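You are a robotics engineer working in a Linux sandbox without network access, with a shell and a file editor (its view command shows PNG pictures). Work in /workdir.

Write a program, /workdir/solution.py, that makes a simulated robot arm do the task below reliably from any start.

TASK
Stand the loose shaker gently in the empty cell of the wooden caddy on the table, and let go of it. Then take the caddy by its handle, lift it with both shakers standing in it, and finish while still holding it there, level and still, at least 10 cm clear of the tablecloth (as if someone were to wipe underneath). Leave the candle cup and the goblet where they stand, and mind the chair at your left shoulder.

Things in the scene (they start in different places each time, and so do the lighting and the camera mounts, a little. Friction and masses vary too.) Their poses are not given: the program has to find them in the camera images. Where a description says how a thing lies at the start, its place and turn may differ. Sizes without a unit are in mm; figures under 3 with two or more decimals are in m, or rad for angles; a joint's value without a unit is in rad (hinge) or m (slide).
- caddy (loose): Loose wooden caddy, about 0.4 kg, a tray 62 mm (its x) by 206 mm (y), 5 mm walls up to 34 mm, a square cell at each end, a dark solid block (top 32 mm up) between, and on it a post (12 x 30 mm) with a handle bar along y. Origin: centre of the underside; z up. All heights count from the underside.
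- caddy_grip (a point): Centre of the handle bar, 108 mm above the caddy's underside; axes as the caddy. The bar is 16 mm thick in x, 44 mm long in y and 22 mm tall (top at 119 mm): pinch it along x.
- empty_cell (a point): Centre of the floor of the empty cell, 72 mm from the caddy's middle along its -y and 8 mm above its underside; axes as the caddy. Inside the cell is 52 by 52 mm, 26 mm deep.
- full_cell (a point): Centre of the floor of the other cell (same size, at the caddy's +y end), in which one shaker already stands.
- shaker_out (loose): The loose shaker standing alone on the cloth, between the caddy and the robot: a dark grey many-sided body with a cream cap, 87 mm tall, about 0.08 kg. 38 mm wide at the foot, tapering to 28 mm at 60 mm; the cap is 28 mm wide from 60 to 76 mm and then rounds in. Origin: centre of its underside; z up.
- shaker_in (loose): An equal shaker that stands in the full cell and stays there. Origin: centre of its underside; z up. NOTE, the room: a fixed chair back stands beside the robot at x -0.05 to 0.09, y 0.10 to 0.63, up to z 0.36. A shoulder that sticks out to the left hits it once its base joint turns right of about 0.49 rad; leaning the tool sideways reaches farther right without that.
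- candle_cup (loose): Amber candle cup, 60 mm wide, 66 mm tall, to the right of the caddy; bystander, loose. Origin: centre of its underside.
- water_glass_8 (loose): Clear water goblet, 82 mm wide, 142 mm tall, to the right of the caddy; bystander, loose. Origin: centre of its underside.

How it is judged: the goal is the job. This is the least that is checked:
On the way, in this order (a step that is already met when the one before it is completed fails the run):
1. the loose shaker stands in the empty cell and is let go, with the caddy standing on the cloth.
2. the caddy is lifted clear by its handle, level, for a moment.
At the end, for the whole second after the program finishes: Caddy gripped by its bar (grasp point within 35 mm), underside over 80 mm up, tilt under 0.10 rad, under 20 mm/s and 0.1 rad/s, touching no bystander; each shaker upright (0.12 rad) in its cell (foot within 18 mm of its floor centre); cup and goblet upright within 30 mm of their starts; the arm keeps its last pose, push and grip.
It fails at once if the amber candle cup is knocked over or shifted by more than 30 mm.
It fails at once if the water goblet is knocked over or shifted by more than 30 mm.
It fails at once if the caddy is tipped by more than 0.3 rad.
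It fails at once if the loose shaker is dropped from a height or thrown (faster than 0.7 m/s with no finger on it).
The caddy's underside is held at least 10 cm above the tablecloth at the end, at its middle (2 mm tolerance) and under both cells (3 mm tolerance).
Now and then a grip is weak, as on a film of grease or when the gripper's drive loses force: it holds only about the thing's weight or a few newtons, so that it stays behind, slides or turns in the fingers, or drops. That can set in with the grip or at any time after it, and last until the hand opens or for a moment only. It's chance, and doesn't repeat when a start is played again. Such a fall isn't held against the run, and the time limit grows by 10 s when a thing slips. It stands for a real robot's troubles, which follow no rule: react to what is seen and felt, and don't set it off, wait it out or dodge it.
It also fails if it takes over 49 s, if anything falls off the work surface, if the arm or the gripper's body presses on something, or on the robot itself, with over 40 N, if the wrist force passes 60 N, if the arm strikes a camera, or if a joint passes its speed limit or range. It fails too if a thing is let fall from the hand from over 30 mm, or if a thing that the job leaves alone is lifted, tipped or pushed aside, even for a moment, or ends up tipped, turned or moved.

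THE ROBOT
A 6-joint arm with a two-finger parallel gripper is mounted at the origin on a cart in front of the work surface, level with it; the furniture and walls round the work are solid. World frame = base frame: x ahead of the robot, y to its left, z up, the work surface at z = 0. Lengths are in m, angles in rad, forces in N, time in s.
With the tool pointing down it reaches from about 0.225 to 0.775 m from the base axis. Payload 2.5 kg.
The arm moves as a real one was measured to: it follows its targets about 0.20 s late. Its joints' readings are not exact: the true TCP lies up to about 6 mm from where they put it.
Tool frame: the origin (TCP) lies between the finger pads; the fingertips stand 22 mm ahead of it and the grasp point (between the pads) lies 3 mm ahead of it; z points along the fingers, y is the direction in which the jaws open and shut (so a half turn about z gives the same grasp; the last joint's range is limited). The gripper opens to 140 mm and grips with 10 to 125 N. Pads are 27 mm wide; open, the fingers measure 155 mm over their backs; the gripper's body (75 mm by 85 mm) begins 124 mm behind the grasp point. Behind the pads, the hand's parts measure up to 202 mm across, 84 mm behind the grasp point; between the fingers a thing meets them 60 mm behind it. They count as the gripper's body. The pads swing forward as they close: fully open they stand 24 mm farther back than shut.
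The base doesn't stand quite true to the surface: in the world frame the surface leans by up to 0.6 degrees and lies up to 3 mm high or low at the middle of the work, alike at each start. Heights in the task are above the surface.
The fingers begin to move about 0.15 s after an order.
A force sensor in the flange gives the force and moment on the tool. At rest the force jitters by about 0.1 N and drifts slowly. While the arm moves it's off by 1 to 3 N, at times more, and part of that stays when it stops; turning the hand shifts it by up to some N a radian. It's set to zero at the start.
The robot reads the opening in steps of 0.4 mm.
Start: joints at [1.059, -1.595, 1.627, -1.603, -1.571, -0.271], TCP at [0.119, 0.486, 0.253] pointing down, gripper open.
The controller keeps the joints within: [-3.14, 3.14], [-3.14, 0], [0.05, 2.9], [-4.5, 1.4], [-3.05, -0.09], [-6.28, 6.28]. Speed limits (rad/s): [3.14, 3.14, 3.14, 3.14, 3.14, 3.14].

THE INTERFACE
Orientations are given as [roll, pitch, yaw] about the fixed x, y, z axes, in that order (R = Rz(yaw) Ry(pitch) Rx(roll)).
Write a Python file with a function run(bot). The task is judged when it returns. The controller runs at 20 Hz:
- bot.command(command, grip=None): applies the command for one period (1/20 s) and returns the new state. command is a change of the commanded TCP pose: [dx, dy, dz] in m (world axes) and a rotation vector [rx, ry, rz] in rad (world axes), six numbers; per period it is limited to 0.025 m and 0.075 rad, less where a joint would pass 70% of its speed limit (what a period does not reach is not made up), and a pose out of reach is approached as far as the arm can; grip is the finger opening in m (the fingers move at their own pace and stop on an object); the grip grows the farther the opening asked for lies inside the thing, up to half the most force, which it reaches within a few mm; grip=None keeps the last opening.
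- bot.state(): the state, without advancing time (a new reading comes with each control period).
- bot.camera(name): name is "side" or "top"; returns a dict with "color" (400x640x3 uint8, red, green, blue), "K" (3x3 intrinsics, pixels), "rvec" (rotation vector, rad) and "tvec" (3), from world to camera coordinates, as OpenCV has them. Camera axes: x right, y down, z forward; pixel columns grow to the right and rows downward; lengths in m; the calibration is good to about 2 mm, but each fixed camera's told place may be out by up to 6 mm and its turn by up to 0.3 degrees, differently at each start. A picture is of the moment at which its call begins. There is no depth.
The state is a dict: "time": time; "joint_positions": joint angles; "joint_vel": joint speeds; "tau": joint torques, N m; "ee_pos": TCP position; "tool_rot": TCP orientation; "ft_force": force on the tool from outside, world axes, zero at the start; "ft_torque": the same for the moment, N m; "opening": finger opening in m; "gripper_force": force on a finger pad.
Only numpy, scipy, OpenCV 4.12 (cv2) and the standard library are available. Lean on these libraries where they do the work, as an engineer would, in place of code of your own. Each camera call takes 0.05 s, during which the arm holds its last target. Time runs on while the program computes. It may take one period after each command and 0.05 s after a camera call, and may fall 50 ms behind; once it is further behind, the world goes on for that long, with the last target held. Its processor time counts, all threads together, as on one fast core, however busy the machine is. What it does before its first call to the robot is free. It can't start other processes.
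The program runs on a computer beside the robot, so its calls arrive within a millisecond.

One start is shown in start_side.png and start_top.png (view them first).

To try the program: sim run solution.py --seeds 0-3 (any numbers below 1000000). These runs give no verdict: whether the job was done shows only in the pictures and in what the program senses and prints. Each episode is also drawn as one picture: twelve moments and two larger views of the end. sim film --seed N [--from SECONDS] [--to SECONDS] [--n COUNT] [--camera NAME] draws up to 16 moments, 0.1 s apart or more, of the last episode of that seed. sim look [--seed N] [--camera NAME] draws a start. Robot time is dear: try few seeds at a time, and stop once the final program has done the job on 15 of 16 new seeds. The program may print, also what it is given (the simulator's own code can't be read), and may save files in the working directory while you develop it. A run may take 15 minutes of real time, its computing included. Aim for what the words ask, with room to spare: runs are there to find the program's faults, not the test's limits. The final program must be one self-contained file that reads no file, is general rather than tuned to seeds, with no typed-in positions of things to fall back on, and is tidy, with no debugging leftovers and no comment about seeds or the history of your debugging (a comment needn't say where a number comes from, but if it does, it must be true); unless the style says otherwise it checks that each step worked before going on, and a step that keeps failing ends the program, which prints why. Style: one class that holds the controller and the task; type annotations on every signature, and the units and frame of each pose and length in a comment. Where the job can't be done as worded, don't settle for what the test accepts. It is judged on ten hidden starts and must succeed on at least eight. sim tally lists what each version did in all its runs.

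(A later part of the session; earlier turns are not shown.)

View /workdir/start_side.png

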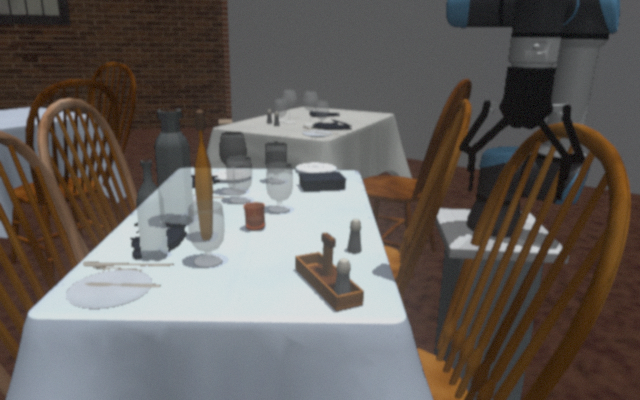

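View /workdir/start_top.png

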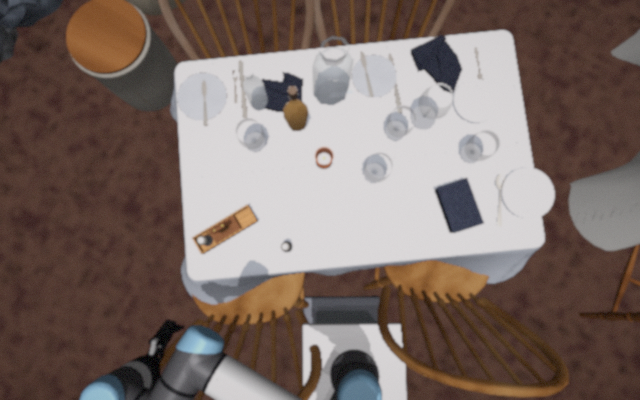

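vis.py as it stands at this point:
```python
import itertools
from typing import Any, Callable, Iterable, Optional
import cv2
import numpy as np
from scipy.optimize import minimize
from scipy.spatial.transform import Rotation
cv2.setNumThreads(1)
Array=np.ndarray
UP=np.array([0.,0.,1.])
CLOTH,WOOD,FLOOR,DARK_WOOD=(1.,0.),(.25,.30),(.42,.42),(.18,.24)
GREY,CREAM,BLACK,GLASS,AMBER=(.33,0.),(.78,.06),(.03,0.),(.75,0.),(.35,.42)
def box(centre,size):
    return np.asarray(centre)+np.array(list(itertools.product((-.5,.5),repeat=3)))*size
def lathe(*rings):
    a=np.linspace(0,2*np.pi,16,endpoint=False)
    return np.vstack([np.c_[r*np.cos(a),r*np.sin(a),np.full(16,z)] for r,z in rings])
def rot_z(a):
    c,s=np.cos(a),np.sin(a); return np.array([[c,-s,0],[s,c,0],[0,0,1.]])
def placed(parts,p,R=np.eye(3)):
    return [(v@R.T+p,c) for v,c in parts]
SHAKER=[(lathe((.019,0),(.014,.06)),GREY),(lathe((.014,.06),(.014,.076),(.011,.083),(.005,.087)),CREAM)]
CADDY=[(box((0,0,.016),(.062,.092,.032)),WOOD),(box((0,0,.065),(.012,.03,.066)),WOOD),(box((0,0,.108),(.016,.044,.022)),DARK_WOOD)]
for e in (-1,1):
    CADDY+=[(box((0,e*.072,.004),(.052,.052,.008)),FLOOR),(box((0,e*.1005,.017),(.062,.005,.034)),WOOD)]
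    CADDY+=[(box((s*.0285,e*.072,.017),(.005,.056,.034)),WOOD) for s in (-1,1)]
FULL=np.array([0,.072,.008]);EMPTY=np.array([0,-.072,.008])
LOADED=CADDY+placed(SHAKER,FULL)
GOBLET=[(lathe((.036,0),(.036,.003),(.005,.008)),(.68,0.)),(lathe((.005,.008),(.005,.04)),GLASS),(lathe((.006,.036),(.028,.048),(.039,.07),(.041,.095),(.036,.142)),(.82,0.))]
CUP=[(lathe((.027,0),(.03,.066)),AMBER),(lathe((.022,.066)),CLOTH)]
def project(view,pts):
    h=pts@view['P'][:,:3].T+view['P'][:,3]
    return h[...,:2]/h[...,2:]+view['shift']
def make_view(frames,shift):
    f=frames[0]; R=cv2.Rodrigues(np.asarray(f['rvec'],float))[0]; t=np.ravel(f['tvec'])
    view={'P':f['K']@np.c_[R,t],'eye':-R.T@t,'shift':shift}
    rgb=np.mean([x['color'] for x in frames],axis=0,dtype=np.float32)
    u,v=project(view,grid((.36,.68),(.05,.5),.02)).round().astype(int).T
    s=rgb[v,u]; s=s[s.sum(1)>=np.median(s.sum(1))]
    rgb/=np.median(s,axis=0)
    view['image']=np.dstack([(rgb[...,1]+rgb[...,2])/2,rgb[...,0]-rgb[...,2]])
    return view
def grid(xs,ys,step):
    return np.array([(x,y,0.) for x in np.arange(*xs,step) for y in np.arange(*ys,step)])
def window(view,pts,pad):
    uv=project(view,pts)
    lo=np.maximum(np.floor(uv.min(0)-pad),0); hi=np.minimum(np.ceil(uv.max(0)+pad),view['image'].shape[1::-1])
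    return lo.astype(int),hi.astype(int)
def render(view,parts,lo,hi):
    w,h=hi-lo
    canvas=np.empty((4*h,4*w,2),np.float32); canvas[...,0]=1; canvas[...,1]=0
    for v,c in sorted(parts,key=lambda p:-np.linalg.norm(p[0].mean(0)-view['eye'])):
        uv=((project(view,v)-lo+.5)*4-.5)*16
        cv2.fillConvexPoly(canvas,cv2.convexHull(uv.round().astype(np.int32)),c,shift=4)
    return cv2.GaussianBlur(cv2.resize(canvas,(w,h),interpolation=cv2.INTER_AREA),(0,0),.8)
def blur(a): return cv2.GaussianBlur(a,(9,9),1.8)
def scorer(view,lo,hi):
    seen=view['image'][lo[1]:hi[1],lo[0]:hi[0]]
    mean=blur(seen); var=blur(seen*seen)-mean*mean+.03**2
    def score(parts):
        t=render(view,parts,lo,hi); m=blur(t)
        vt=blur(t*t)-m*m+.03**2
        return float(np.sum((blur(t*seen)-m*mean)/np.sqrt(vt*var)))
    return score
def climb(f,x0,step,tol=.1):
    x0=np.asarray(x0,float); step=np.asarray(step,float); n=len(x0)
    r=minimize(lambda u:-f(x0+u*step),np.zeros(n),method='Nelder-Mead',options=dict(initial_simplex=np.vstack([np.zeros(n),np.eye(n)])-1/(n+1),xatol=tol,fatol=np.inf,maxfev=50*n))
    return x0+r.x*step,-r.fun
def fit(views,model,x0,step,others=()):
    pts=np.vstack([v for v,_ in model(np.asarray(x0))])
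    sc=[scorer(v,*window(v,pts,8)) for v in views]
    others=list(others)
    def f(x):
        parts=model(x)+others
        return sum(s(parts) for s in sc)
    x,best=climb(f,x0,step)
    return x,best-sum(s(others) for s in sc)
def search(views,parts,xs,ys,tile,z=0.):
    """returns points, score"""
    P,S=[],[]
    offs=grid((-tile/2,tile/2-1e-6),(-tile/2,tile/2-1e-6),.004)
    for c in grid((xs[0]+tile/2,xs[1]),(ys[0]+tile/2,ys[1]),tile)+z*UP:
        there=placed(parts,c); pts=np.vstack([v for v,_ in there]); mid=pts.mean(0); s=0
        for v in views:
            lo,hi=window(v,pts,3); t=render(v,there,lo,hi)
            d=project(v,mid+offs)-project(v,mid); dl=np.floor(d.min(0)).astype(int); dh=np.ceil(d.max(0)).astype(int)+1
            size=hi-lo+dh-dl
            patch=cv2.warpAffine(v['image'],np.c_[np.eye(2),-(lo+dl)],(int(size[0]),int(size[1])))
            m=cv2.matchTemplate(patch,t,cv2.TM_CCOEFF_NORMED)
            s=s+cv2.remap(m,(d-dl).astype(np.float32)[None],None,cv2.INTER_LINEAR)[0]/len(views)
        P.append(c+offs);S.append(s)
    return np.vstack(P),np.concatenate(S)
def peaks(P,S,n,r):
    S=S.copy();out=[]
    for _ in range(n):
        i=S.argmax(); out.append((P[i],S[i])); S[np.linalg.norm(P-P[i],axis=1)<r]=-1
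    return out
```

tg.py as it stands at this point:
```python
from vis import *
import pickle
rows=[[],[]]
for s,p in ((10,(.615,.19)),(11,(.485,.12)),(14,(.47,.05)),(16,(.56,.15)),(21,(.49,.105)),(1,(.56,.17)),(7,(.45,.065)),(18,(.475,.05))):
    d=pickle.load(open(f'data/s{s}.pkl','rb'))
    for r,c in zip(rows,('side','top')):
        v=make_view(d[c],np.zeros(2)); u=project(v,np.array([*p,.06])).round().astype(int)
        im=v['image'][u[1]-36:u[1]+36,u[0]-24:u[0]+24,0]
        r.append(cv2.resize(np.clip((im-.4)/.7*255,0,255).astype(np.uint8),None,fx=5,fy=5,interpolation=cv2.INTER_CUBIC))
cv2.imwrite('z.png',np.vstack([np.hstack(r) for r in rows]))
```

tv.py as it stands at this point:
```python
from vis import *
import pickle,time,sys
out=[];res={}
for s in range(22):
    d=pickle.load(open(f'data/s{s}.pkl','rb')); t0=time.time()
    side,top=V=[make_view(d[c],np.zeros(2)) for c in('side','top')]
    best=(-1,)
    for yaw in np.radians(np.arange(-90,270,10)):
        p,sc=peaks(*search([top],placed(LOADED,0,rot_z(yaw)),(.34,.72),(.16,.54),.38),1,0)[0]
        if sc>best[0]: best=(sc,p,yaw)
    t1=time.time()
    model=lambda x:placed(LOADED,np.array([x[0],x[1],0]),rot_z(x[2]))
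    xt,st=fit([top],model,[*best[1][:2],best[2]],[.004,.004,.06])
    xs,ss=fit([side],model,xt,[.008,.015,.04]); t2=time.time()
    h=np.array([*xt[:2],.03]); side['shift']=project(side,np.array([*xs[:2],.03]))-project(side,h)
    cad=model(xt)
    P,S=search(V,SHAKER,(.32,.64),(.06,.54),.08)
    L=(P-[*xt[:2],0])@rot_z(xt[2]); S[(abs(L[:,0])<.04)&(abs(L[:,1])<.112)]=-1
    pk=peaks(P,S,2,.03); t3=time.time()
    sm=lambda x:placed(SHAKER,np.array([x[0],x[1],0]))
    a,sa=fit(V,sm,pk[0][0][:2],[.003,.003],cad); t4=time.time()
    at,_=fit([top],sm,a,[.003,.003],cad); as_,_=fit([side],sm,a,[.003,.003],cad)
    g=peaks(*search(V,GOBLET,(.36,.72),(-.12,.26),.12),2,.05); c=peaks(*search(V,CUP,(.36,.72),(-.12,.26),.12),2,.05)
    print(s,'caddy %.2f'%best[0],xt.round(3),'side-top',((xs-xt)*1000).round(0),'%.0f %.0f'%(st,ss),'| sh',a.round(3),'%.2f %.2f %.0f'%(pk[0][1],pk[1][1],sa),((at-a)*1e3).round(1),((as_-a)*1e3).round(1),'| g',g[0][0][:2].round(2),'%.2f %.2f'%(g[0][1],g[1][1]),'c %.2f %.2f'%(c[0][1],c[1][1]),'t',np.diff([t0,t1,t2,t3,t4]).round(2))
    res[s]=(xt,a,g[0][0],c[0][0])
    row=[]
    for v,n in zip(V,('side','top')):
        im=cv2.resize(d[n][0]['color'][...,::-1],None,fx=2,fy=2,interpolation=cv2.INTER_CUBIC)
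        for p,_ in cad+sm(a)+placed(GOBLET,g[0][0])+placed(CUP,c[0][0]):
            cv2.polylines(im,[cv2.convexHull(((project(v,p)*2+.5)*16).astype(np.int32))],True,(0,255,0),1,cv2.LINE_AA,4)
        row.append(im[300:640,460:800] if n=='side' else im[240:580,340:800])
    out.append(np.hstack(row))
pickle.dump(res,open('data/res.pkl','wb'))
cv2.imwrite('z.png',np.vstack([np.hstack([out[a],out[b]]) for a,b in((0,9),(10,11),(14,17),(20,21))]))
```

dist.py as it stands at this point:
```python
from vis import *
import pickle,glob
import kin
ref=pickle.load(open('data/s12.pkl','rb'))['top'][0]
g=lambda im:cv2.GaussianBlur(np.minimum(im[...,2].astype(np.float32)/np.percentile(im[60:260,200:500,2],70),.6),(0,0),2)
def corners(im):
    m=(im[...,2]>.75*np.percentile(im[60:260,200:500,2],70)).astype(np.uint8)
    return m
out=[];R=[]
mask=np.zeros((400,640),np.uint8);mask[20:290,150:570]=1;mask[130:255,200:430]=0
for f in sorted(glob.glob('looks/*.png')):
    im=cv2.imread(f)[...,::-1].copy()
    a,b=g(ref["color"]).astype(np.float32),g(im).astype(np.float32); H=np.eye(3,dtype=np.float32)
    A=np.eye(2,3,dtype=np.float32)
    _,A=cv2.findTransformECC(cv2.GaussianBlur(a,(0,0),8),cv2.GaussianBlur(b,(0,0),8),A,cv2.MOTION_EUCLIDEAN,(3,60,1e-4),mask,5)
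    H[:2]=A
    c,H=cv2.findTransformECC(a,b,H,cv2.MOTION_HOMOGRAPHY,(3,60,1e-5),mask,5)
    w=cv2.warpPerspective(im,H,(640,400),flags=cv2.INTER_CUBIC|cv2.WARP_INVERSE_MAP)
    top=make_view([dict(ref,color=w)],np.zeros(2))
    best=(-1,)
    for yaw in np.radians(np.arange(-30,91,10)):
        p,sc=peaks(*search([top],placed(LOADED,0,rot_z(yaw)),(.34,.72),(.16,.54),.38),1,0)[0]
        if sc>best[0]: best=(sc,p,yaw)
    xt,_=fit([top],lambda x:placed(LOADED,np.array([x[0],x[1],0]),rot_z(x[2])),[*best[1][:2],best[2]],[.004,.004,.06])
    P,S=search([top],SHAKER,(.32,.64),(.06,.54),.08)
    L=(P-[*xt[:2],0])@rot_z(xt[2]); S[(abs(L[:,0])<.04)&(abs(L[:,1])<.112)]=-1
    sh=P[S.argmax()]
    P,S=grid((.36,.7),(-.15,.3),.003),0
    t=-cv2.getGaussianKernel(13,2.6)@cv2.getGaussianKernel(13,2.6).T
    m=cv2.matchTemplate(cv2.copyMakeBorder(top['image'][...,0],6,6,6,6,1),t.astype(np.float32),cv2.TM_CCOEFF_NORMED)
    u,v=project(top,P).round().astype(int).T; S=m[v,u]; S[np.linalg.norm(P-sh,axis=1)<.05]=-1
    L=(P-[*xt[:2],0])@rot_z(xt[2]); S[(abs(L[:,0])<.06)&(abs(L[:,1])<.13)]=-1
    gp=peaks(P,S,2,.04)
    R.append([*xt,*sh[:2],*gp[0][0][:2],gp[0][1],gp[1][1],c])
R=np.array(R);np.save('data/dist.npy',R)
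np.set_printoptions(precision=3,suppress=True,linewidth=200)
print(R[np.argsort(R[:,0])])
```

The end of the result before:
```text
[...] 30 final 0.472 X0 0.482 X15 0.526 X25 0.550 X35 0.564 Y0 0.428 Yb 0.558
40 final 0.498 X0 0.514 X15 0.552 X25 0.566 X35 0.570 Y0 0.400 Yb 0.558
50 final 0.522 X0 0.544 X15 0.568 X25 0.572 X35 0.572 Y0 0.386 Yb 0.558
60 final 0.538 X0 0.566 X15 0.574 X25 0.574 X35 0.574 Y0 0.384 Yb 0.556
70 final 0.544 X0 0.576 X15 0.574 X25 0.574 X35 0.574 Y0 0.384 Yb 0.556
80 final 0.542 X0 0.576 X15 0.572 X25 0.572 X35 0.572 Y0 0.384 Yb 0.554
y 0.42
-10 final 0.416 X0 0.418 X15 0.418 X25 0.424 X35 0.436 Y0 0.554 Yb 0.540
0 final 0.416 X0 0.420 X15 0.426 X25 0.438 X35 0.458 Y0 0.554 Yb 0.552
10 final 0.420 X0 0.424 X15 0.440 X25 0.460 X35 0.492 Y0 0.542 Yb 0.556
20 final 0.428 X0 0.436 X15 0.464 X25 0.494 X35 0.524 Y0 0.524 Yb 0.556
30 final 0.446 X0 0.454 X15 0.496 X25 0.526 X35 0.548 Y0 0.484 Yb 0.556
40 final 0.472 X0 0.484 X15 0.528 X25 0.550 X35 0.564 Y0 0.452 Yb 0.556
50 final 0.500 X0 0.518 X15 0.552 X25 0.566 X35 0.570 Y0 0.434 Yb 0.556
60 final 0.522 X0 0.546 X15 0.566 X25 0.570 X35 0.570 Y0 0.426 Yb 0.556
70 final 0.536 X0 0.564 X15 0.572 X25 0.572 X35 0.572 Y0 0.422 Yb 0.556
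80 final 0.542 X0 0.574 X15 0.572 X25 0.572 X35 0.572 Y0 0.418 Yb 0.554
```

```bash
cd /workdir; cat > solution.py <<'E'
"""Stand the loose shaker in the caddy, then lift the caddy by its handle.

The chair at the left shoulder keeps the fingertips short of x = 0.55 m or so, and they get
that far only with the hand leaning.  Every grasp is therefore picked from a family of leaning
ones, and a caddy that stands too far off is first moved closer by its handle.

Units: m, rad, s, N, unless a name or comment says otherwise.  Frames:
  world   the base frame as the joint readings give it; the cameras are matched to it;
  tool    origin at the TCP, z along the fingers, y along the jaws' travel;
  caddy   origin under its middle, y towards the full cell, z up;
  shaker  origin under its foot, z towards the cap.
"""
import itertools
from typing import Any, Callable, Optional, Sequence

import cv2
import numpy as np
from scipy.optimize import minimize
from scipy.spatial.transform import Rotation

Array = np.ndarray
Pose = tuple[Array, Array]                        # position (m) and rotation matrix, world
Parts = list[tuple[Array, tuple[float, float]]]   # convex solids: vertices (m) and colour
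View = dict[str, Array]                           # one camera's picture and projection

PERIOD = 0.05                   # s
UP = np.array([0.0, 0.0, 1.0])  # world

# Arm (m): shoulder height, link lengths, the wrist's two offsets, wrist centre to TCP.
SHOULDER, UPPER_ARM, FOREARM, WRIST_SIDE, WRIST_LINK, TOOL = 0.163, 0.425, 0.392, 0.134, 0.1, 0.3219
FINGERTIP = 0.022               # m ahead of the TCP, fingers shut

# The fixed room.  Shoulder and base angles (rad) at which the upper arm meets the chair,
# found by touch; the first and last pairs extend the curve.
CHAIR_SHOULDER = (-2.2, -1.65, -1.5, -1.397, -1.335, -1.292, -1.234, -1.175, -1.123, -1.064,
                  -1.01, -0.948, -0.9)
CHAIR_BASE = (0.4, 0.4, 0.464, 0.508, 0.53, 0.57, 0.63, 0.7, 0.77, 0.85, 0.93, 1.02, 3.2)
CHAIR_FRONT, CHAIR_TOP = 0.09, 0.36      # m, world x and z of the chair back
TABLE_FRONT, TABLE_LEFT = 0.325, 0.522   # m, world x and y that a caddy put down stays within
CHAIR_GAP = 0.005                        # rad of base angle always kept from the chair
VIEWPOINT = np.array([0.29, 0.40, 0.17])  # m, world: fingertips out of both cameras' way

# The things (m).
EMPTY_CELL = np.array([0.0, -0.072, 0.008])   # caddy frame
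FULL_CELL = np.array([0.0, 0.072, 0.008])     # caddy frame
BAR = np.array([0.0, 0.0, 0.108])             # caddy frame
CAP_WIDTH, BAR_WIDTH, BAR_LENGTH = 0.028, 0.016, 0.044

# The motions (m).
TRAVEL_HEIGHT = 0.16    # fingertips above the cloth between grasps
JAW_ROOM = 0.024        # opening beyond a thing's width on the way in and out
SKIM_HEIGHT = 0.007     # caddy above the cloth while it is moved closer
LIFT_HEIGHT = 0.135     # caddy above the cloth at the end
MIN_CLEARANCE = 0.007   # between the hand and what it must not touch

# Colours as (brightness, red minus blue), both as shares of the cloth's brightness.
CLOTH, WOOD, PALE_WOOD, DARK_WOOD = (1.0, 0.0), (0.25, 0.3), (0.42, 0.42), (0.18, 0.24)
GREY, CREAM, BLACK, AMBER = (0.33, 0.0), (0.78, 0.06), (0.03, 0.0), (0.35, 0.42)


# ---------------------------------------------------------------------------- geometry

def turn(axis: str, angle: Any) -> Array:
    """Rotation matrix, or a stack of them, by angle (rad) about the named axis."""
    unit = np.eye(3)["xyz".index(axis)]
    return Rotation.from_rotvec(np.multiply.outer(angle, unit)).as_matrix()


def heading(rot: Array) -> float:
    """Yaw (rad) of a rotation matrix."""
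    return float(np.arctan2(rot[1, 0], rot[0, 0]))


def combinations(*values: Sequence[float]) -> Array:
    """All combinations of the values, one row for each argument."""
    return np.array(list(itertools.product(*values)), float).T


def grid(xs: Sequence[float], ys: Sequence[float], step: float) -> Array:
    """Points (m) at z = 0 that cover the two ranges."""
    x, y = np.meshgrid(np.arange(*xs, step), np.arange(*ys, step))
    return np.c_[x.ravel(), y.ravel(), np.zeros(x.size)]


def leaning(tilt: Any, jaw_yaw: Any, jaw_slope: Any = 0.0) -> Array:
    """Tool rotations (rad).  The jaws travel along jaw_yaw, rising by jaw_slope, and the hand
    leans by tilt about that line, the wrist to the left of it."""
    down = np.array([[0.0, 1.0, 0.0], [1.0, 0.0, 0.0], [0.0, 0.0, -1.0]])
    return turn("z", jaw_yaw) @ turn("y", -jaw_slope) @ turn("x", -tilt) @ down


def tip_reach(opening: float) -> float:
    """How far (m) the fingertips stand ahead of the TCP; they swing on 0.1 m links."""
    return FINGERTIP - 0.1 + float(np.sqrt(0.1 ** 2 - (opening / 2 - 0.005) ** 2))


def between(start: Pose, end: Pose, shares: Array) -> Pose:
    """The poses at the given shares of the straight way from start to end."""
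    rotvec = Rotation.from_matrix(end[1] @ start[1].T).as_rotvec()
    return (start[0] + np.outer(shares, end[0] - start[0]),
            Rotation.from_rotvec(np.outer(shares, rotvec)).as_matrix() @ start[1])


def compose(frame: Pose, local: Pose) -> Pose:
    """World pose of something whose pose is given in frame; either may be a stack."""
    return frame[0] + (frame[1] @ local[0][..., None])[..., 0], frame[1] @ local[1]


def relative(frame: Pose, pose: Pose) -> Pose:
    """The world pose as seen from frame."""
    return (pose[0] - frame[0]) @ frame[1], frame[1].T @ pose[1]


def raised(pose: Pose, height: float) -> Pose:
    """The pose moved up by height (m)."""
    return pose[0] + height * UP, pose[1]


def chair_margin(tcp: Array, rot: Array) -> Array:
    """Base angle (rad) left before the arm meets the chair at these tool poses (world);
    negative for a pose that can't be taken."""
    axis = rot[..., 2]
    x, y, z = np.moveaxis(tcp - TOOL * axis, -1, 0)
    with np.errstate(invalid="ignore", divide="ignore"):
        radial = np.sqrt(x * x + y * y - WRIST_SIDE ** 2)
        base = np.arctan2(y, x) - np.arctan2(WRIST_SIDE, radial)
        pitch = np.arctan2(axis[..., 0] * np.cos(base) + axis[..., 1] * np.sin(base), -axis[..., 2])
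        out, up = radial - WRIST_LINK * np.cos(pitch), z - SHOULDER - WRIST_LINK * np.sin(pitch)
        span = np.hypot(out, up)
        shoulder = -np.arctan2(up, out) - np.arccos(
            (UPPER_ARM ** 2 + span ** 2 - FOREARM ** 2) / (2 * UPPER_ARM * span))
        wrist_gap = np.hypot(np.maximum(x - CHAIR_FRONT, 0), np.maximum(z - CHAIR_TOP, 0))
        valid = (shoulder > CHAIR_SHOULDER[0]) & (span > 0.22) & (wrist_gap > 0.065)
    return np.where(valid, base - np.interp(shoulder, CHAIR_SHOULDER, CHAIR_BASE), -1.0)


def hand_spheres(opening: float) -> Array:
    """Spheres (x, y, z, radius; m, tool frame) that cover the hand and its way in."""
    half, tip = opening / 2, tip_reach(opening)
    rods = [((0.009, half + 0.003, tip - 0.004), (0.009, half + 0.005, tip - 0.07), 0.006, 6),
            ((0.01, half + 0.018, tip - 0.075), (0.008, 0.056, -0.14), 0.009, 5),
            ((0.012, half + 0.005, tip - 0.08), (0.012, 0.013, -0.125), 0.008, 3)]
    side = np.vstack([np.c_[np.linspace(a, b, n), np.full(n, r)] for a, b, r, n in rods])
    core = [(0, 0, -0.065, 0.014), (0, 0, -0.09, 0.018), (0, 0, -0.14, 0.032),
            (0, 0, -0.18, 0.046), (0, 0, -0.23, 0.046)]
    return np.vstack([side * (sx, sy, 1, 1) for sx in (-1, 1) for sy in (-1, 1)] + [core])


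def post(foot: Array, radius: float, height: float) -> Array:
    """A round obstacle.  Obstacles are rows (x, y, yaw, half size in x and y, corner radius,
    top z), in m and rad, world; they reach down to the cloth."""
    return np.array([[foot[0], foot[1], 0.0, 0.0, 0.0, radius, foot[2] + height]])


def caddy_obstacles(caddy: Pose) -> Array:
    """The tray, the shaker in the full cell and the handle, in this order."""
    (x, y, z), yaw = caddy[0], heading(caddy[1])
    return np.vstack([(x, y, yaw, 0.031, 0.103, 0.0, z + 0.034),
                      post(caddy[0] + caddy[1] @ FULL_CELL, 0.016, 0.087),
                      (x, y, yaw, BAR_WIDTH / 2, BAR_LENGTH / 2, 0.0, z + 0.119)])


def clearance(poses: Pose, spheres: Array, obstacles: Array) -> Array:
    """For each pose, the least distance (m) from the spheres it carries to the obstacles."""
    points = poses[0][..., None, :] + spheres[:, :3] @ np.swapaxes(poses[1], -1, -2)
    least = np.full(points.shape[:-1], np.inf)
    for x, y, yaw, half_x, half_y, radius, top in obstacles:
        dx, dy, cos, sin = points[..., 0] - x, points[..., 1] - y, np.cos(yaw), np.sin(yaw)
        aside = np.hypot(np.maximum(abs(dx * cos + dy * sin) - half_x, 0),
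                         np.maximum(abs(dy * cos - dx * sin) - half_y, 0)) - radius
        least = np.minimum(least, np.hypot(np.maximum(aside, 0), np.maximum(points[..., 2] - top, 0)))
    return (least - spheres[:, 3]).min(-1)


# ---------------------------------------------------------------------------- models

def box(centre: Sequence[float], size: Sequence[float]) -> Array:
    """Corners (m) of a box."""
    return np.asarray(centre) + combinations(*[(-0.5, 0.5)] * 3).T * size


def lathe(*rings: tuple[float, float]) -> Array:
    """Vertices (m) of a round solid, from (radius, z) pairs."""
    angle = np.linspace(0, 2 * np.pi, 16, endpoint=False)
    return np.vstack([np.c_[r * np.cos(angle), r * np.sin(angle), np.full(16, z)] for r, z in rings])


def placed(parts: Parts, position: Array, rot: Array = np.eye(3)) -> Parts:
    """The parts moved from their own frame to the given pose."""
    return [(vertices @ rot.T + position, colour) for vertices, colour in parts]


def corners(parts: Parts) -> Array:
    """All vertices (m) of the parts."""
    return np.vstack([vertices for vertices, _ in parts])


# What the cameras see, each in its own frame (m); the caddy with the shaker of its full cell.
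SHAKER = [(lathe((0.019, 0), (0.014, 0.06)), GREY),
          (lathe((0.014, 0.06), (0.014, 0.076), (0.011, 0.083), (0.005, 0.087)), CREAM)]
CADDY = ([(box((0, 0, 0.016), (0.062, 0.092, 0.032)), WOOD),
          (box((0, 0, 0.065), (0.012, 0.03, 0.066)), WOOD),
          (box(BAR, (BAR_WIDTH, BAR_LENGTH, 0.022)), DARK_WOOD)]
         + [(box((0, y, 0.004), (0.052, 0.052, 0.008)), PALE_WOOD) for y in (-0.072, 0.072)]
         + [(box((0, y, 0.017), (0.062, 0.005, 0.034)), WOOD) for y in (-0.1005, 0.1005)]
         + [(box((x, y, 0.017), (0.005, 0.056, 0.034)), WOOD)
            for x in (-0.0285, 0.0285) for y in (-0.072, 0.072)]
         + placed(SHAKER, FULL_CELL))
CUP = [(lathe((0.027, 0), (0.03, 0.066)), AMBER), (lathe((0.022, 0.066)), CLOTH)]
SHUT_FINGERS = [(box((0, 0, FINGERTIP - 0.0175), (0.027, 0.015, 0.035)), BLACK),
                (box((0, 0, FINGERTIP - 0.06), (0.027, 0.023, 0.05)), BLACK)]

# Spheres (x, y, z, radius; m) that cover what the hand carries, each in its own frame.
SHAKER_SPHERES = np.array([(0, 0, z, 0.0) for z in (0.02, 0.05)]) + (0, 0, 0, 0.021)
TRAY_SPHERES = np.array([(x, y, 0.0, 0.004) for x in (-0.028, 0.028) for y in np.linspace(-0.1, 0.1, 13)]
                        + [(0, y, 0.0, 0.004) for y in (-0.1, 0.1)])


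# ---------------------------------------------------------------------------- vision

def project(view: View, points: Array) -> Array:
    """Pixels (column, row) of world points (m)."""
    rays = points @ view["matrix"][:, :3].T + view["matrix"][:, 3]
    return rays[..., :2] / rays[..., 2:] + view["shift"]


def make_view(frame: dict[str, Array], shift: Array) -> View:
    """A camera frame in the two colour channels; shift (pixels) corrects its calibration."""
    rot, offset = cv2.Rodrigues(np.asarray(frame["rvec"], float))[0], np.ravel(frame["tvec"])
    view = {"matrix": frame["K"] @ np.c_[rot, offset], "eye": -rot.T @ offset, "shift": shift}
    rgb = frame["color"].astype(np.float32)
    cols, rows = project(view, grid((0.36, 0.68), (0.05, 0.5), 0.02)).round().astype(int).T
    table = rgb[rows, cols]
    rgb /= np.median(table[table.sum(1) >= np.median(table.sum(1))], axis=0)
    view["image"] = np.dstack([(rgb[..., 1] + rgb[..., 2]) / 2, rgb[..., 0] - rgb[..., 2]])
    return view


def window(view: View, points: Array, border: int) -> tuple[Array, Array]:
    """Top left corner and size (pixels) of a window round world points (m)."""
    pixels = project(view, points)
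    corner = np.floor(pixels.min(0)).astype(int) - border
    return corner, np.ceil(pixels.max(0)).astype(int) + border - corner


def cut(view: View, corner: Array, size: Array) -> Array:
    """The picture within a window, black beyond its edge."""
    return cv2.warpAffine(view["image"], np.c_[np.eye(2), -corner], size.tolist())


def render(view: View, parts: Parts, corner: Array, size: Array) -> Array:
    """The parts (world) as the camera would see them on bare cloth, within a window."""
    canvas = np.zeros((4 * size[1], 4 * size[0], 2), np.float32)
    canvas[..., 0] = CLOTH[0]
    for vertices, colour in sorted(parts, key=lambda p: -np.linalg.norm(p[0].mean(0) - view["eye"])):
        outline = ((project(view, vertices) - corner + 0.5) * 4 - 0.5) * 16
        cv2.fillConvexPoly(canvas, cv2.convexHull(outline.round().astype(np.int32)), colour, shift=4)
    return cv2.GaussianBlur(cv2.resize(canvas, size.tolist(), interpolation=cv2.INTER_AREA), (0, 0), 0.8)


def local_mean(image: Array) -> Array:
    """Mean over each pixel's neighbourhood."""
    return cv2.GaussianBlur(image, (9, 9), 1.8)


def matcher(view: View, points: Array) -> Callable[[Parts], float]:
    """A score of how well parts explain the picture round the points (m, world): the sum of
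    local correlations, which is little moved by lighting and shadows."""
    corner, size = window(view, points, 8)
    seen = cut(view, corner, size)
    mean = local_mean(seen)
    spread = local_mean(seen * seen) - mean * mean + 1e-3

    def score(parts: Parts) -> float:
        drawn = render(view, parts, corner, size)
        level = local_mean(drawn)
        contrast = local_mean(drawn * drawn) - level * level + 1e-3
        return float(np.sum((local_mean(drawn * seen) - level * mean) / np.sqrt(contrast * spread)))
    return score


def climb(score: Callable[[Array], float], start: Array, steps: Sequence[float]) -> tuple[Array, float]:
    """The best parameters near start, and their score; steps are their typical errors."""
    n = len(start)
    result = minimize(lambda u: -score(start + u * steps), np.zeros(n), method="Nelder-Mead",
                      options={"initial_simplex": np.vstack([np.zeros(n), np.eye(n)]) - 1 / (n + 1),
                               "xatol": 0.08, "fatol": np.inf, "maxfev": 40 * n})
    return start + result.x * steps, -result.fun


def fit(views: Sequence[View], model: Callable[[Array], Parts], start: Array,
        steps: Sequence[float], others: Parts) -> tuple[Array, float]:
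    """Fit a model among other parts.  Returns its parameters and the score it adds."""
    scores = [matcher(view, corners(model(start))) for view in views]

    def total(parts: Parts) -> float:
        return sum(score(parts + others) for score in scores)
    best, value = climb(lambda x: total(model(x)), start, steps)
    return best, value - total([])


def search(views: Sequence[View], parts: Parts, tiles: Array, tile: float) -> tuple[Array, Array]:
    """Slide the parts over square tiles (centres and width in m, world).  Returns the places
    tried and their correlations with the pictures."""
    offsets = grid(*[(-tile / 2, tile / 2)] * 2, 0.004)
    scores = np.zeros((len(tiles), len(offsets)))
    for (i, centre), view in itertools.product(enumerate(tiles), views):
        there = placed(parts, centre)
        middle = corners(there).mean(0)
        corner, size = window(view, corners(there), 3)
        moves = project(view, middle + offsets) - project(view, middle)
        first = np.floor(moves.min(0)).astype(int)
        area = cut(view, corner + first, size + np.ceil(moves.max(0)).astype(int) + 1 - first)
        match = cv2.matchTemplate(area, render(view, there, corner, size), cv2.TM_CCOEFF_NORMED)
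        scores[i] += cv2.remap(match, (moves - first).astype(np.float32)[None], None, cv2.INTER_LINEAR)[0]
    return (tiles[:, None] + offsets).reshape(-1, 3), scores.ravel() / len(views)


def peaks(places: Array, scores: Array, count: int, least: float) -> list[Array]:
    """Up to count separate places (m) that score above least, the best first."""
    found: list[Array] = []
    while len(found) < count and scores.max() > least:
        found.append(places[scores.argmax()])
        scores = np.where(np.linalg.norm(places - found[-1], axis=1) < 0.03, -1.0, scores)
    return found


def near_tray(caddy: Pose, places: Array, border: float) -> Array:
    """Which places (m, world) lie within border (m) of the caddy's tray."""
    local = abs((places - caddy[0]) @ caddy[1])
    return (local[..., 0] < 0.031 + border) & (local[..., 1] < 0.103 + border)


def find_caddy(views: Sequence[View], yaws: Array) -> Pose:
    """The standing caddy's pose (world), trying the given yaws (rad) in the top view first."""
    best, start = 0.6, None
    for yaw in yaws:
        places, scores = search(views[1:], placed(CADDY, np.zeros(3), turn("z", yaw)),
                                np.array([[0.52, 0.35, 0.0]]), 0.36)
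        if scores.max() > best:
            best, start = scores.max(), np.r_[places[scores.argmax()], yaw]
    if start is None:
        raise RuntimeError("the caddy is not to be seen standing on the table")

    def model(x: Array) -> Parts:
        return placed(CADDY, x[:3], turn("z", x[3]))
    for steps in ((0.005, 0.005, 0.004, 0.08), (0.002, 0.002, 0.002, 0.02)):
        start, _ = fit(views, model, start, steps, [])
    return start[:3], turn("z", start[3])


def fit_standing(views: Sequence[View], foot: Array, others: Parts) -> tuple[Array, float]:
    """A standing shaker near foot (m, world): its foot and the score it adds."""
    xy, score = fit(views, lambda x: placed(SHAKER, np.r_[x, foot[2]]), foot[:2], (0.004, 0.004), others)
    return np.r_[xy, foot[2]], score


def find_shaker(views: Sequence[View], caddy: Pose) -> Optional[Array]:
    """Foot (m, world) of a shaker that stands on the cloth, if there is one."""
    places, scores = search(views, SHAKER, grid((0.35, 0.62), (0.1, 0.52), 0.08) + caddy[0] * UP, 0.08)
    scores[near_tray(caddy, places, 0.01)] = -1.0
    fits = [fit_standing(views, foot, placed(CADDY, *caddy)) for foot in peaks(places, scores, 2, 0.35)]
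    foot, score = max(fits, key=lambda f: f[1], default=(None, 0.0))
    return foot if score > 350 else None


def find_bystanders(top: View, caddy: Pose, shaker: Array) -> Array:
    """The goblets and the candle cup near the work, as obstacles.  From above, a goblet's
    stem is a small dark spot, whatever the shadows."""
    places = grid((0.36, 0.8), (-0.05, 0.45), 0.003) + caddy[0] * UP
    spot = cv2.getGaussianKernel(13, 2.6, cv2.CV_32F)
    match = cv2.matchTemplate(top["image"][..., 0], -spot @ spot.T, cv2.TM_CCOEFF_NORMED)
    cols, rows = (project(top, places + 0.02 * UP) - 6).round().astype(int).T
    taken = near_tray(caddy, places, 0.025) | (np.linalg.norm(places - shaker, axis=1) < 0.05)
    goblets = peaks(places, np.where(taken, -1.0, match[rows, cols]), 3, 0.76)
    cups = peaks(*search([top], CUP, grid((0.44, 0.7), (0.03, 0.25), 0.16), 0.16), 1, 0.6)
    return np.vstack([np.empty((0, 7))] + [post(foot, 0.044, 0.142) for foot in goblets]
                     + [post(foot, 0.033, 0.066) for foot in cups])


def match_fingers(view: View, hand: Pose) -> tuple[Array, float]:
    """The shift (pixels) that lays the shut fingers at their pose (world) over their picture,
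    and its score."""
    fingers = placed(SHUT_FINGERS, *hand)
    score = matcher(view, corners(fingers[:1]).mean(0) + hand[1][:, 2] * [[0.0], [0.018]])

    def shifted(shift: Array) -> float:
        view["shift"] = shift
        return score(fingers)
    start = max(combinations(*[np.arange(-6, 7, 2)] * 2).T, key=shifted)
    return climb(shifted, start, (1.0, 1.0))


# ---------------------------------------------------------------------------- planning

def pinches_across(skews: Sequence[float], offset: float, depths: Sequence[float]) -> tuple[Pose, Array]:
    """Tool poses (caddy frame) that pinch the bar across its thickness, with their costs.  The
    jaws are turned by skews (degrees) from square, and the fingertips pass a point offset (m)
    along the bar by depths (m)."""
    tilt, skew, depth = combinations(np.radians(np.arange(-45, 56, 4)), np.radians(skews), depths)
    rot = leaning(tilt, skew)
    tcp = BAR + (0, offset, 0) + (depth - tip_reach(BAR_WIDTH))[:, None] * rot[..., 2]
    return (tcp, rot), 0.3 * abs(tilt) + 5 * abs(skew) + 60 * (max(depths) - depth)


def pinches_along() -> tuple[Pose, Array]:
    """Tool poses (caddy frame) that pinch the bar's ends, with their costs.  Sloping jaws hold
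    it by two opposite edges, best when they travel along its diagonal."""
    tilt, slope, depth = combinations(np.radians(np.arange(0, 50, 4)),
                                      np.radians((0, 17, 22, 27, 32, 37)), (0.018, 0.013, 0.009, 0.006, 0.004))
    rot = leaning(tilt, np.full_like(tilt, np.pi / 2), slope)
    tcp = BAR + (depth - tip_reach(BAR_LENGTH))[:, None] * rot[..., 2]
    slope_cost = np.where(slope > 0, 0.4 + 2 * abs(slope - np.arctan(0.5)), 0.0)
    return (tcp, rot), 0.5 + 0.3 * tilt + slope_cost + 60 * (0.018 - depth)


def cap_grasps(tilt: Array, jaw_yaw: Array, level: Array) -> Pose:
    """Tool poses (shaker frame) on the cap; the fingertips cross its axis at level (m)."""
    rot = leaning(tilt, jaw_yaw)
    return np.multiply.outer(level, UP) - tip_reach(CAP_WIDTH) * rot[..., 2], rot


def hand_cost(poses: Pose, opening: float, obstacles: Array, gap: float) -> Array:
    """Cost of tool poses (world): infinite within gap (rad) of the chair or without clearance,
    and growing as either gets tight."""
    margin = chair_margin(*poses)
    cost, ok = np.full(margin.shape, np.inf), margin > gap
    room = clearance((poses[0][ok], poses[1][ok]), hand_spheres(opening), obstacles)
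    cost[ok] = np.where(room > MIN_CLEARANCE,
                        150 * np.maximum(0.018 - room, 0) + 8 * np.maximum(0.03 - margin[ok], 0), np.inf)
    return cost


def plan_lift(caddy: Pose, bystanders: Array, gap: float) -> Optional[Pose]:
    """Tool pose (world) for the final pinch, square across the middle of the bar, if in reach."""
    local, cost = pinches_across((0,), 0.0, (0.028, 0.022, 0.016))
    poses = compose(caddy, local)
    shakers = [post(caddy[0] + caddy[1] @ cell, 0.018, 0.087) for cell in (EMPTY_CELL, FULL_CELL)]
    cost = cost + hand_cost(poses, BAR_WIDTH + JAW_ROOM, np.vstack([bystanders, *shakers]), gap)
    best = cost.argmin()
    return (poses[0][best], poses[1][best]) if np.isfinite(cost[best]) else None


def plan_transfer(foot: Array, goal: Array, obstacles: Array, gap: float) -> Optional[list[Pose]]:
    """Tool poses (world) that take a standing shaker from foot to goal (m, world): grasp, above
    it, above the goal, release.  The lean is kept, so that the shaker stays upright."""
    tilts, yaws = np.radians(np.arange(10, 56, 5)), np.radians(np.arange(-10, 131, 10))
    for level in (0.056, 0.061, 0.066):
        tilt, yaw = combinations(tilts, yaws)
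        tcp, rot = cap_grasps(tilt, yaw, np.full_like(tilt, level))
        place = hand_cost((goal + tcp, rot), CAP_WIDTH + 0.016, obstacles, gap)
        if not np.isfinite(place).any():
            continue
        pick = hand_cost((foot + tcp, rot), CAP_WIDTH + JAW_ROOM, obstacles, CHAIR_GAP)
        cost = ((pick + 0.5 * abs(tilt - 0.5) + 0.1 * abs(yaw - 1.2)).reshape(len(tilts), -1, 1)
                + place.reshape(len(tilts), 1, -1) + 0.4 * abs(yaws[:, None] - yaws))
        for index in np.argsort(cost, axis=None)[:min(6, np.isfinite(cost).sum())]:
            row, first, last = np.unravel_index(index, cost.shape)
            i, j = row * len(yaws) + first, row * len(yaws) + last
            for height in (0.05, 0.09, 0.13):
                z = min(foot[2], goal[2]) + height
                way = [(foot + tcp[i], rot[i]), (np.r_[foot[:2], z] + tcp[i], rot[i]),
                       (np.r_[goal[:2], z] + tcp[j], rot[j]), (goal + tcp[j], rot[j])]
                hands = between(way[1], way[2], np.linspace(0, 1, 12))
                shakers = compose(hands, relative(way[0], (foot, np.eye(3))))
                if (np.isfinite(hand_cost(hands, CAP_WIDTH, obstacles, CHAIR_GAP)).all()
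                        and clearance(shakers, SHAKER_SPHERES, obstacles).min() > MIN_CLEARANCE):
                    return way
    return None


def plan_placing(caddy: Pose, shaker: Array, bystanders: Array, gap: float) -> Optional[list[Pose]]:
    """The transfer of the shaker (foot in m, world) into the empty cell, if in reach."""
    return plan_transfer(shaker, caddy[0] + caddy[1] @ EMPTY_CELL,
                         np.vstack([bystanders, caddy_obstacles(caddy)]), gap)


def plan_fetch_grip(caddy: Pose, obstacles: Array) -> Optional[tuple[Pose, Pose, float]]:
    """The soundest pinch of the bar that is in reach: the tool pose (world), the same in the
    caddy's frame once the jaws have squared the bar, and the width (m) between the pads."""
    best, choice = np.inf, None
    across = pinches_across((0, -8, 8, 16, 24), 0.011, (0.02, 0.014, 0.009, 0.005, 0.002))
    for (local, cost), width in ((across, BAR_WIDTH), (pinches_along(), BAR_LENGTH)):
        poses = compose(caddy, local)
        cost = cost + hand_cost(poses, width + JAW_ROOM, np.vstack([obstacles, caddy_obstacles(caddy)[:2]]),
                                CHAIR_GAP)
        i = cost.argmin()
        if cost[i] < best:
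            jaws = local[1][i][:, 1]
            square = turn("z", -np.arctan2(jaws[1], jaws[0]) if width == BAR_WIDTH else 0.0)
            pivot = np.array([0.0, 0.011, 0.0])
            held = (pivot + square @ (local[0][i] - pivot), square @ local[1][i])
            if width == BAR_LENGTH:
                width = BAR_LENGTH * jaws[1] + 0.022 * jaws[2]
            best, choice = cost[i], ((poses[0][i], poses[1][i]), held, width)
    return choice


def plan_fetch_way(caddy: Pose, held: Pose, obstacles: Array,
                   suits: Callable[[Pose], bool]) -> Optional[list[Pose]]:
    """Caddy poses (world) on a clear way to the nearest place that suits, with the tool at held
    (caddy frame).  The way is straight, or bends once."""
    x, y, yaw = combinations(np.arange(0.37, 0.49, 0.015), np.arange(0.27, 0.46, 0.015),
                             np.radians(np.arange(-30, 76, 7.5)))
    goals = np.c_[x, y, np.full_like(x, caddy[0][2])], turn("z", yaw)
    outline = goals[0][:, None] + TRAY_SPHERES[:, :3] @ np.swapaxes(goals[1], 1, 2)
    room = clearance(goals, TRAY_SPHERES, obstacles)
    cells = goals[0] + goals[1] @ EMPTY_CELL
    ok = ((outline[..., 0].min(1) > TABLE_FRONT) & (outline[..., 1].max(1) < TABLE_LEFT) & (room > 0.014)
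          & (chair_margin(*compose(goals, held)) > 0.02) & (cells[:, 0] < 0.49))
    cost = (np.linalg.norm(goals[0] - caddy[0], axis=1) + 0.06 * abs(yaw - heading(caddy[1]))
            + 2 * np.maximum(0.035 - room, 0) + 0.8 * np.maximum(cells[:, 0], x))
    least = min(0.01, clearance(caddy, TRAY_SPHERES, obstacles) - 0.002)

    def is_clear(start: Pose, end: Pose) -> bool:
        way = between(start, end, np.linspace(0, 1, 14))
        return bool(clearance(way, TRAY_SPHERES, obstacles).min() > least and np.isfinite(
            hand_cost(raised(compose(way, held), SKIM_HEIGHT), BAR_LENGTH, obstacles, CHAIR_GAP)).all())

    for i in np.flatnonzero(ok)[np.argsort(cost[ok])]:
        goal = goals[0][i], goals[1][i]
        if not suits(goal):
            continue
        if is_clear(caddy, goal):
            return [goal]
        middle = (caddy[0] + goal[0]) / 2
        for dx, dy, rot in itertools.product((0.0, 0.03), (0.03, 0.06, 0.09), (caddy[1], goal[1])):
            via = middle + (dx, dy, 0), rot
            if via[0][1] < TABLE_LEFT - 0.04 and is_clear(caddy, via) and is_clear(via, goal):
                return [via, goal]
    return None
E
cat > tp.py <<'E'
from solution import *
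import pickle,time
cv2.setNumThreads(1)
S=[]
for s in range(22):
    d=pickle.load(open(f'data/s{s}.pkl','rb')); xt,a,_,_=pickle.load(open('data/res.pkl','rb'))[s]
    top=make_view(d['top'][0],np.zeros(2)); c=(np.r_[xt[:2],0],turn('z',xt[2])); sh=np.r_[a,0]
    S.append((s,c,sh,find_bystanders(top,c,sh)))
for i,r in enumerate(np.load('data/dist.npy')):
    c=(np.r_[r[:2],0],turn('z',r[2])); sh=np.r_[r[3:5],0]
    if near_tray(c,sh,.022): continue
    S.append((100+i,c,sh,np.vstack([post(np.array([.745,.32,0]),.044,.142)]+([post(np.r_[r[5:7],0],.044,.142)] if r[7]>.8 else []))))
pickle.dump(S,open('data/scenes.pkl','wb'))
for s,c,sh,by in S:
    t0=time.time()
    p=plan_placing(c,sh,by,CHAIR_GAP); l=plan_lift(c,by,CHAIR_GAP)
    msg='place %d lift %d'%(p is not None,l is not None)
    if p is None:
        ob=np.vstack([by,post(sh,.019,.087)])
        g=plan_fetch_grip(c,ob)
        if g is None: msg+=' NO GRIP'
        else:
            c2=compose(g[0],relative(g[1],(np.zeros(3),np.eye(3))))
            w=plan_fetch_way(c2,g[1],ob,lambda k:plan_lift(k,by,.03) is not None and plan_placing(k,sh,by,.03) is not None)
            msg+=' w%.0f skew %.2f '%(g[2]*1000,heading(c2[1])-heading(c[1]))+('NO WAY' if w is None else '%d %s %.2f'%(len(w),w[-1][0][:2].round(3),heading(w[-1][1])))
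    print(s,c[0][:2].round(3),'%.2f'%heading(c[1]),sh[:2].round(3),msg,'%.2fs'%(time.time()-t0),by[:,[0,1,6]].round(2).tolist() if s<100 else '')
E
python3 tp.py
```

```text
0 [0.53  0.409] 0.13 [0.454 0.35 ] place 1 lift 0 0.01s [[0.74, 0.31, 0.14], [0.62, 0.09, 0.07]]
1 [0.513 0.394] 0.78 [0.454 0.243] place 0 lift 0 w16 skew 0.14 1 [0.43 0.39] 0.92 0.05s [[0.59, 0.18, 0.14], [0.73, 0.32, 0.14], [0.6, -0.03, 0.07]]
2 [0.598 0.29 ] 0.21 [0.489 0.194] place 0 lift 0 NO GRIP 0.01s [[0.47, 0.0, 0.14], [0.74, 0.31, 0.14]]
3 [0.506 0.375] 0.91 [0.405 0.294] place 0 lift 1 w16 skew 0.00 1 [0.43 0.39] 0.92 0.06s [[0.65, 0.03, 0.14], [0.74, 0.3, 0.14], [0.53, 0.11, 0.07]]
4 [0.504 0.418] -0.09 [0.413 0.278] place 1 lift 0 0.01s [[0.65, -0.04, 0.14], [0.62, 0.13, 0.07]]
5 [0.631 0.284] 0.48 [0.471 0.256] place 0 lift 0 NO GRIP 0.01s [[0.62, 0.02, 0.14]]
6 [0.457 0.334] 0.47 [0.419 0.138] place 0 lift 1 w16 skew 0.00 1 [0.445 0.33 ] 0.39 0.05s [[0.49, 0.02, 0.14], [0.61, -0.03, 0.07]]
7 [0.485 0.416] 0.06 [0.42  0.267] place 1 lift 0 0.01s [[0.45, 0.06, 0.14], [0.74, 0.31, 0.14]]
8 [0.446 0.385] 1.00 [0.412 0.256] place 1 lift 1 0.01s [[0.74, 0.31, 0.14], [0.52, 0.11, 0.07]]
9 [0.448 0.442] 1.23 [0.486 0.317] place 1 lift 1 0.01s [[0.52, 0.0, 0.14], [0.74, 0.31, 0.14], [0.69, -0.03, 0.14], [0.57, 0.15, 0.07]]
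10 [0.48  0.255] -0.11 [0.357 0.269] place 1 lift 0 0.01s [[0.62, 0.18, 0.14], [0.74, 0.31, 0.14], [0.54, 0.03, 0.07]]
11 [0.469 0.404] -0.16 [0.508 0.212] place 1 lift 0 0.01s [[0.49, 0.12, 0.14], [0.72, 0.31, 0.14], [0.52, -0.01, 0.07]]
12 [0.565 0.389] 0.21 [0.54  0.237] place 0 lift 0 NO GRIP 0.01s [[0.74, 0.31, 0.14], [0.61, 0.07, 0.07]]
13 [0.574 0.381] 0.53 [0.545 0.209] place 0 lift 0 NO GRIP 0.01s [[0.48, 0.03, 0.14], [0.74, 0.31, 0.14]]
14 [0.493 0.424] 1.04 [0.501 0.248] place 0 lift 1 w16 skew 0.00 1 [0.43 0.42] 0.92 0.06s [[0.47, 0.05, 0.14], [0.74, 0.32, 0.14]]
15 [0.528 0.376] 0.51 [0.467 0.29 ] place 0 lift 0 w16 skew 0.42 1 [0.43  0.435] 0.92 0.04s [[0.58, 0.04, 0.14]]
16 [0.52  0.367] 0.16 [0.42  0.318] place 1 lift 0 0.01s [[0.56, 0.15, 0.14], [0.73, 0.3, 0.14]]
17 [0.471 0.366] 0.57 [0.483 0.202] place 0 lift 1 w16 skew -0.00 1 [0.445 0.36 ] 0.52 0.06s [[0.59, 0.01, 0.14], [0.73, 0.31, 0.14], [0.61, 0.16, 0.07]]
18 [0.534 0.378] 0.33 [0.429 0.251] place 0 lift 0 NO GRIP 0.01s [[0.48, 0.06, 0.14], [0.74, 0.32, 0.14], [0.6, -0.03, 0.07]]
19 [0.538 0.423] 0.50 [0.433 0.332] place 0 lift 0 NO GRIP 0.01s [[0.74, 0.32, 0.14], [0.53, 0.15, 0.07]]
20 [0.52  0.287] 0.56 [0.436 0.253] place 0 lift 0 w16 skew 0.14 1 [0.445 0.375] 0.65 0.04s [[0.45, -0.03, 0.07]]
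21 [0.544 0.349] -0.09 [0.412 0.223] place 0 lift 0 w44 skew 0.00 1 [0.4  0.39] -0.13 0.07s [[0.49, 0.1, 0.14], [0.74, 0.32, 0.14]]
100 [0.548 0.384] 0.19 [0.488 0.288] place 0 lift 0 NO GRIP 0.01s 
101 [0.527 0.419] 0.47 [0.504 0.288] place 0 lift 0 NO GRIP 0.01s 
102 [0.497 0.368] 0.43 [0.444 0.16 ] place 0 lift 0 w16 skew 0.28 1 [0.445 0.375] 0.65 0.05s 
103 [0.46  0.283] 0.95 [0.388 0.188] place 1 lift 1 0.01s 
104 [0.504 0.408] 0.27 [0.412 0.236] place 1 lift 0 0.01s 
105 [0.441 0.423] 1.05 [0.46  0.224] place 1 lift 1 0.01s 
106 [0.529 0.4  ] 1.10 [0.396 0.34 ] place 0 lift 1 w16 skew 0.00 1 [0.445 0.42 ] 0.65 0.05s 
107 [0.482 0.385] 1.36 [0.376 0.224] place 0 lift 1 w16 skew 0.00 1 [0.43 0.39] 0.92 0.04s 
108 [0.51 0.43] 0.95 [0.348 0.32 ] place 0 lift 1 w16 skew 0.00 1 [0.43  0.435] 0.92 0.05s 
109 [0.55  0.417] 0.64 [0.484 0.284] place 0 lift 0 NO GRIP 0.01s 
110 [0.543 0.38 ] 0.57 [0.42  0.284] place 0 lift 0 w16 skew 0.42 1 [0.43 0.39] 0.92 0.04s 
111 [0.573 0.24 ] 0.66 [0.496 0.184] place 0 lift 0 NO GRIP 0.01s 
112 [0.467 0.367] 0.26 [0.392 0.312] place 1 lift 0 0.01s 
113 [0.599 0.296] 0.33 [0.384 0.332] place 0 lift 0 NO GRIP 0.01s 
114 [0.578 0.298] 0.46 [0.424 0.116] place 0 lift 0 NO GRIP 0.01s 
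115 [0.484 0.418] 1.03 [0.404 0.188] place 0 lift 1 w16 skew 0.00 1 [0.43 0.42] 0.92 0.05s 
116 [0.502 0.419] 0.85 [0.408 0.348] place 0 lift 0 w16 skew 0.00 1 [0.43  0.435] 0.92 0.04s 
117 [0.442 0.431] 0.97 [0.496 0.496] place 1 lift 1 0.01s 
118 [0.483 0.425] 0.79 [0.456 0.288] place 0 lift 1 w16 skew 0.00 1 [0.43 0.42] 0.92 0.05s 
119 [0.485 0.401] 0.69 [0.416 0.348] place 0 lift 0 w16 skew -0.00 1 [0.445 0.42 ] 0.65 0.05s 
120 [0.467 0.428] 0.91 [0.452 0.32 ] place 1 lift 1 0.01s 
121 [0.482 0.409] 0.53 [0.44 0.26] place 1 lift 0 0.01s 
122 [0.429 0.407] 0.80 [0.512 0.264] place 1 lift 1 0.02s 
123 [0.423 0.348] 0.22 [0.52  0.344] place 1 lift 1 0.01s 
124 [0.472 0.43 ] 1.23 [0.52  0.328] place 0 lift 1 w16 skew 0.00 2 [0.4   0.405] 0.26 0.05s 
125 [0.547 0.428] 0.63 [0.484 0.26 ] place 0 lift 0 NO GRIP 0.01s 
126 [0.428 0.417] 1.01 [0.404 0.224] place 1 lift 1 0.01s 
127 [0.499 0.408] 1.43 [0.468 0.168] place 0 lift 1 w16 skew 0.00 1 [0.43  0.405] 0.92 0.06s 
128 [0.617 0.286] 0.29 [0.38 0.24] place 0 lift 0 NO GRIP 0.01s 
129 [0.459 0.263] 1.21 [0.488 0.148] place 0 lift 1 w16 skew 0.00 NO WAY 3.33s 
130 [0.463 0.407] 0.44 [0.436 0.188] place 1 lift 0 0.01s 
131 [0.51  0.419] -0.04 [0.372 0.392] place 1 lift 0 0.01s 
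132 [0.491 0.391] 1.21 [0.408 0.256] place 0 lift 1 w16 skew 0.00 1 [0.43 0.39] 0.92 0.05s 
133 [0.6   0.316] 0.53 [0.464 0.208] place 0 lift 0 NO GRIP 0.01s 
134 [0.439 0.403] 1.08 [0.412 0.272] place 1 lift 1 0.01s 
135 [0.463 0.364] 1.24 [0.54  0.208] place 0 lift 1 w16 skew 0.00 NO WAY 3.98s 
136 [0.495 0.408] 0.89 [0.372 0.316] place 0 lift 1 w16 skew 0.00 1 [0.445 0.405] 0.65 0.05s 
137 [0.502 0.423] 0.81 [0.368 0.392] place 0 lift 0 w16 skew 0.14 1 [0.445 0.42 ] 0.65 0.06s 
138 [0.518 0.434] 0.93 [0.492 0.32 ] place 0 lift 0 w16 skew 0.14 NO WAY 2.45s 
139 [0.559 0.351] -0.16 [0.372 0.264] place 0 lift 0 w44 skew 0.00 1 [0.385 0.42 ] 0.00 0.20s 
140 [0.475 0.373] 0.63 [0.352 0.284] place 0 lift 1 w16 skew -0.00 1 [0.445 0.375] 0.52 0.05s 
141 [0.554 0.294] 0.16 [0.456 0.22 ] place 0 lift 0 NO GRIP 0.01s 
142 [0.488 0.437] 0.99 [0.48 0.32] place 0 lift 1 w16 skew 0.00 2 [0.37  0.405] 0.13 0.06s 
143 [0.528 0.373] 1.02 [0.384 0.248] place 0 lift 1 w16 skew 0.00 1 [0.43  0.375] 0.92 0.05s 
144 [0.533 0.323] 0.32 [0.448 0.24 ] place 0 lift 0 NO GRIP 0.01s 
145 [0.527 0.423] 0.59 [0.44  0.404] place 0 lift 0 w16 skew 0.42 NO WAY 1.69s 
146 [0.495 0.42 ] 0.50 [0.5   0.212] place 1 lift 0 0.01s 
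147 [0.489 0.371] 0.46 [0.38 0.3 ] place 0 lift 0 w16 skew 0.28 1 [0.445 0.375] 0.65 0.06s 
148 [0.461 0.405] 0.85 [0.388 0.272] place 1 lift 1 0.02s 
149 [0.529 0.288] 0.75 [0.42 0.22] place 0 lift 0 w16 skew 0.00 1 [0.445 0.33 ] 0.65 0.06s 
150 [0.43  0.414] 0.83 [0.36  0.244] place 1 lift 1 0.01s 
151 [0.555 0.382] 0.44 [0.476 0.324] place 0 lift 0 NO GRIP 0.02s 
152 [0.543 0.377] 0.58 [0.46 0.2 ] place 0 lift 0 w16 skew 0.42 1 [0.43  0.375] 0.92 0.05s 
153 [0.481 0.447] 1.19 [0.452 0.264] place 0 lift 1 w16 skew 0.00 1 [0.43  0.435] 0.92 0.06s 
154 [0.521 0.416] 0.00 [0.42  0.144] place 1 lift 0 0.01s 
155 [0.457 0.291] 0.25 [0.416 0.108] place 0 lift 0 w16 skew 0.14 1 [0.43 0.3 ] 0.26 0.14s 
156 [0.398 0.335] 0.06 [0.5   0.272] place 1 lift 1 0.01s 
157 [0.52 0.41] -0.04 [0.388 0.34 ] place 1 lift 0 0.01s 
158 [0.473 0.42 ] 0.58 [0.432 0.328] place 0 lift 0 w16 skew 0.14 1 [0.43  0.435] 0.92 0.06s 
159 [0.447 0.345] 0.76 [0.376 0.204] place 1 lift 1 0.01s 
160 [0.478 0.421] 0.50 [0.484 0.152] place 1 lift 0 0.01s 
161 [0.548 0.388] 0.35 [0.468 0.312] place 0 lift 0 NO GRIP 0.01s 
162 [0.56  0.284] 1.22 [0.384 0.232] place 0 lift 0 w16 skew 0.00 1 [0.43  0.315] 0.92 0.05s 
163 [0.567 0.361] 0.90 [0.392 0.296] place 0 lift 0 w16 skew 0.28 1 [0.43  0.375] 0.92 0.05s 
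164 [0.471 0.402] 0.27 [0.448 0.208] place 1 lift 0 0.01s 
165 [0.462 0.421] 1.04 [0.416 0.348] place 1 lift 1 0.02s 
166 [0.543 0.341] 0.28 [0.436 0.356] place 0 lift 0 NO GRIP 0.01s 
167 [0.429 0.35 ] 0.46 [0.472 0.188] place 1 lift 1 0.01s 
168 [0.547 0.411] 0.65 [0.388 0.332] place 0 lift 0 w16 skew 0.42 1 [0.43 0.42] 0.92 0.05s 
169 [0.613 0.36 ] 0.47 [0.392 0.3  ] place 0 lift 0 NO GRIP 0.02s 
170 [0.446 0.414] 0.95 [0.392 0.276] place 1 lift 1 0.01s 
171 [0.534 0.288] 0.12 [0.4   0.224] place 0 lift 0 NO GRIP 0.01s 
172 [0.485 0.414] 0.77 [0.484 0.288] place 0 lift 1 w16 skew 0.00 2 [0.4  0.42] 0.52 0.06s 
173 [0.417 0.389] 0.36 [0.544 0.328] place 0 lift 1 w16 skew 0.00 NO WAY 1.91s 
174 [0.516 0.392] 0.52 [0.448 0.332] place 0 lift 0 w16 skew 0.42 1 [0.43  0.435] 0.92 0.06s 
175 [0.502 0.415] 0.58 [0.408 0.196] place 0 lift 0 w16 skew 0.28 1 [0.445 0.42 ] 0.65 0.05s 
176 [0.446 0.417] 1.05 [0.5   0.244] place 1 lift 1 0.02s 
177 [0.43  0.414] 0.98 [0.432 0.292] place 1 lift 1 0.01s 
178 [0.516 0.39 ] 1.17 [0.456 0.328] place 0 lift 1 w16 skew 0.00 1 [0.43  0.435] 0.92 0.54s 
179 [0.439 0.405] 1.10 [0.408 0.312] place 1 lift 1 0.01s
```

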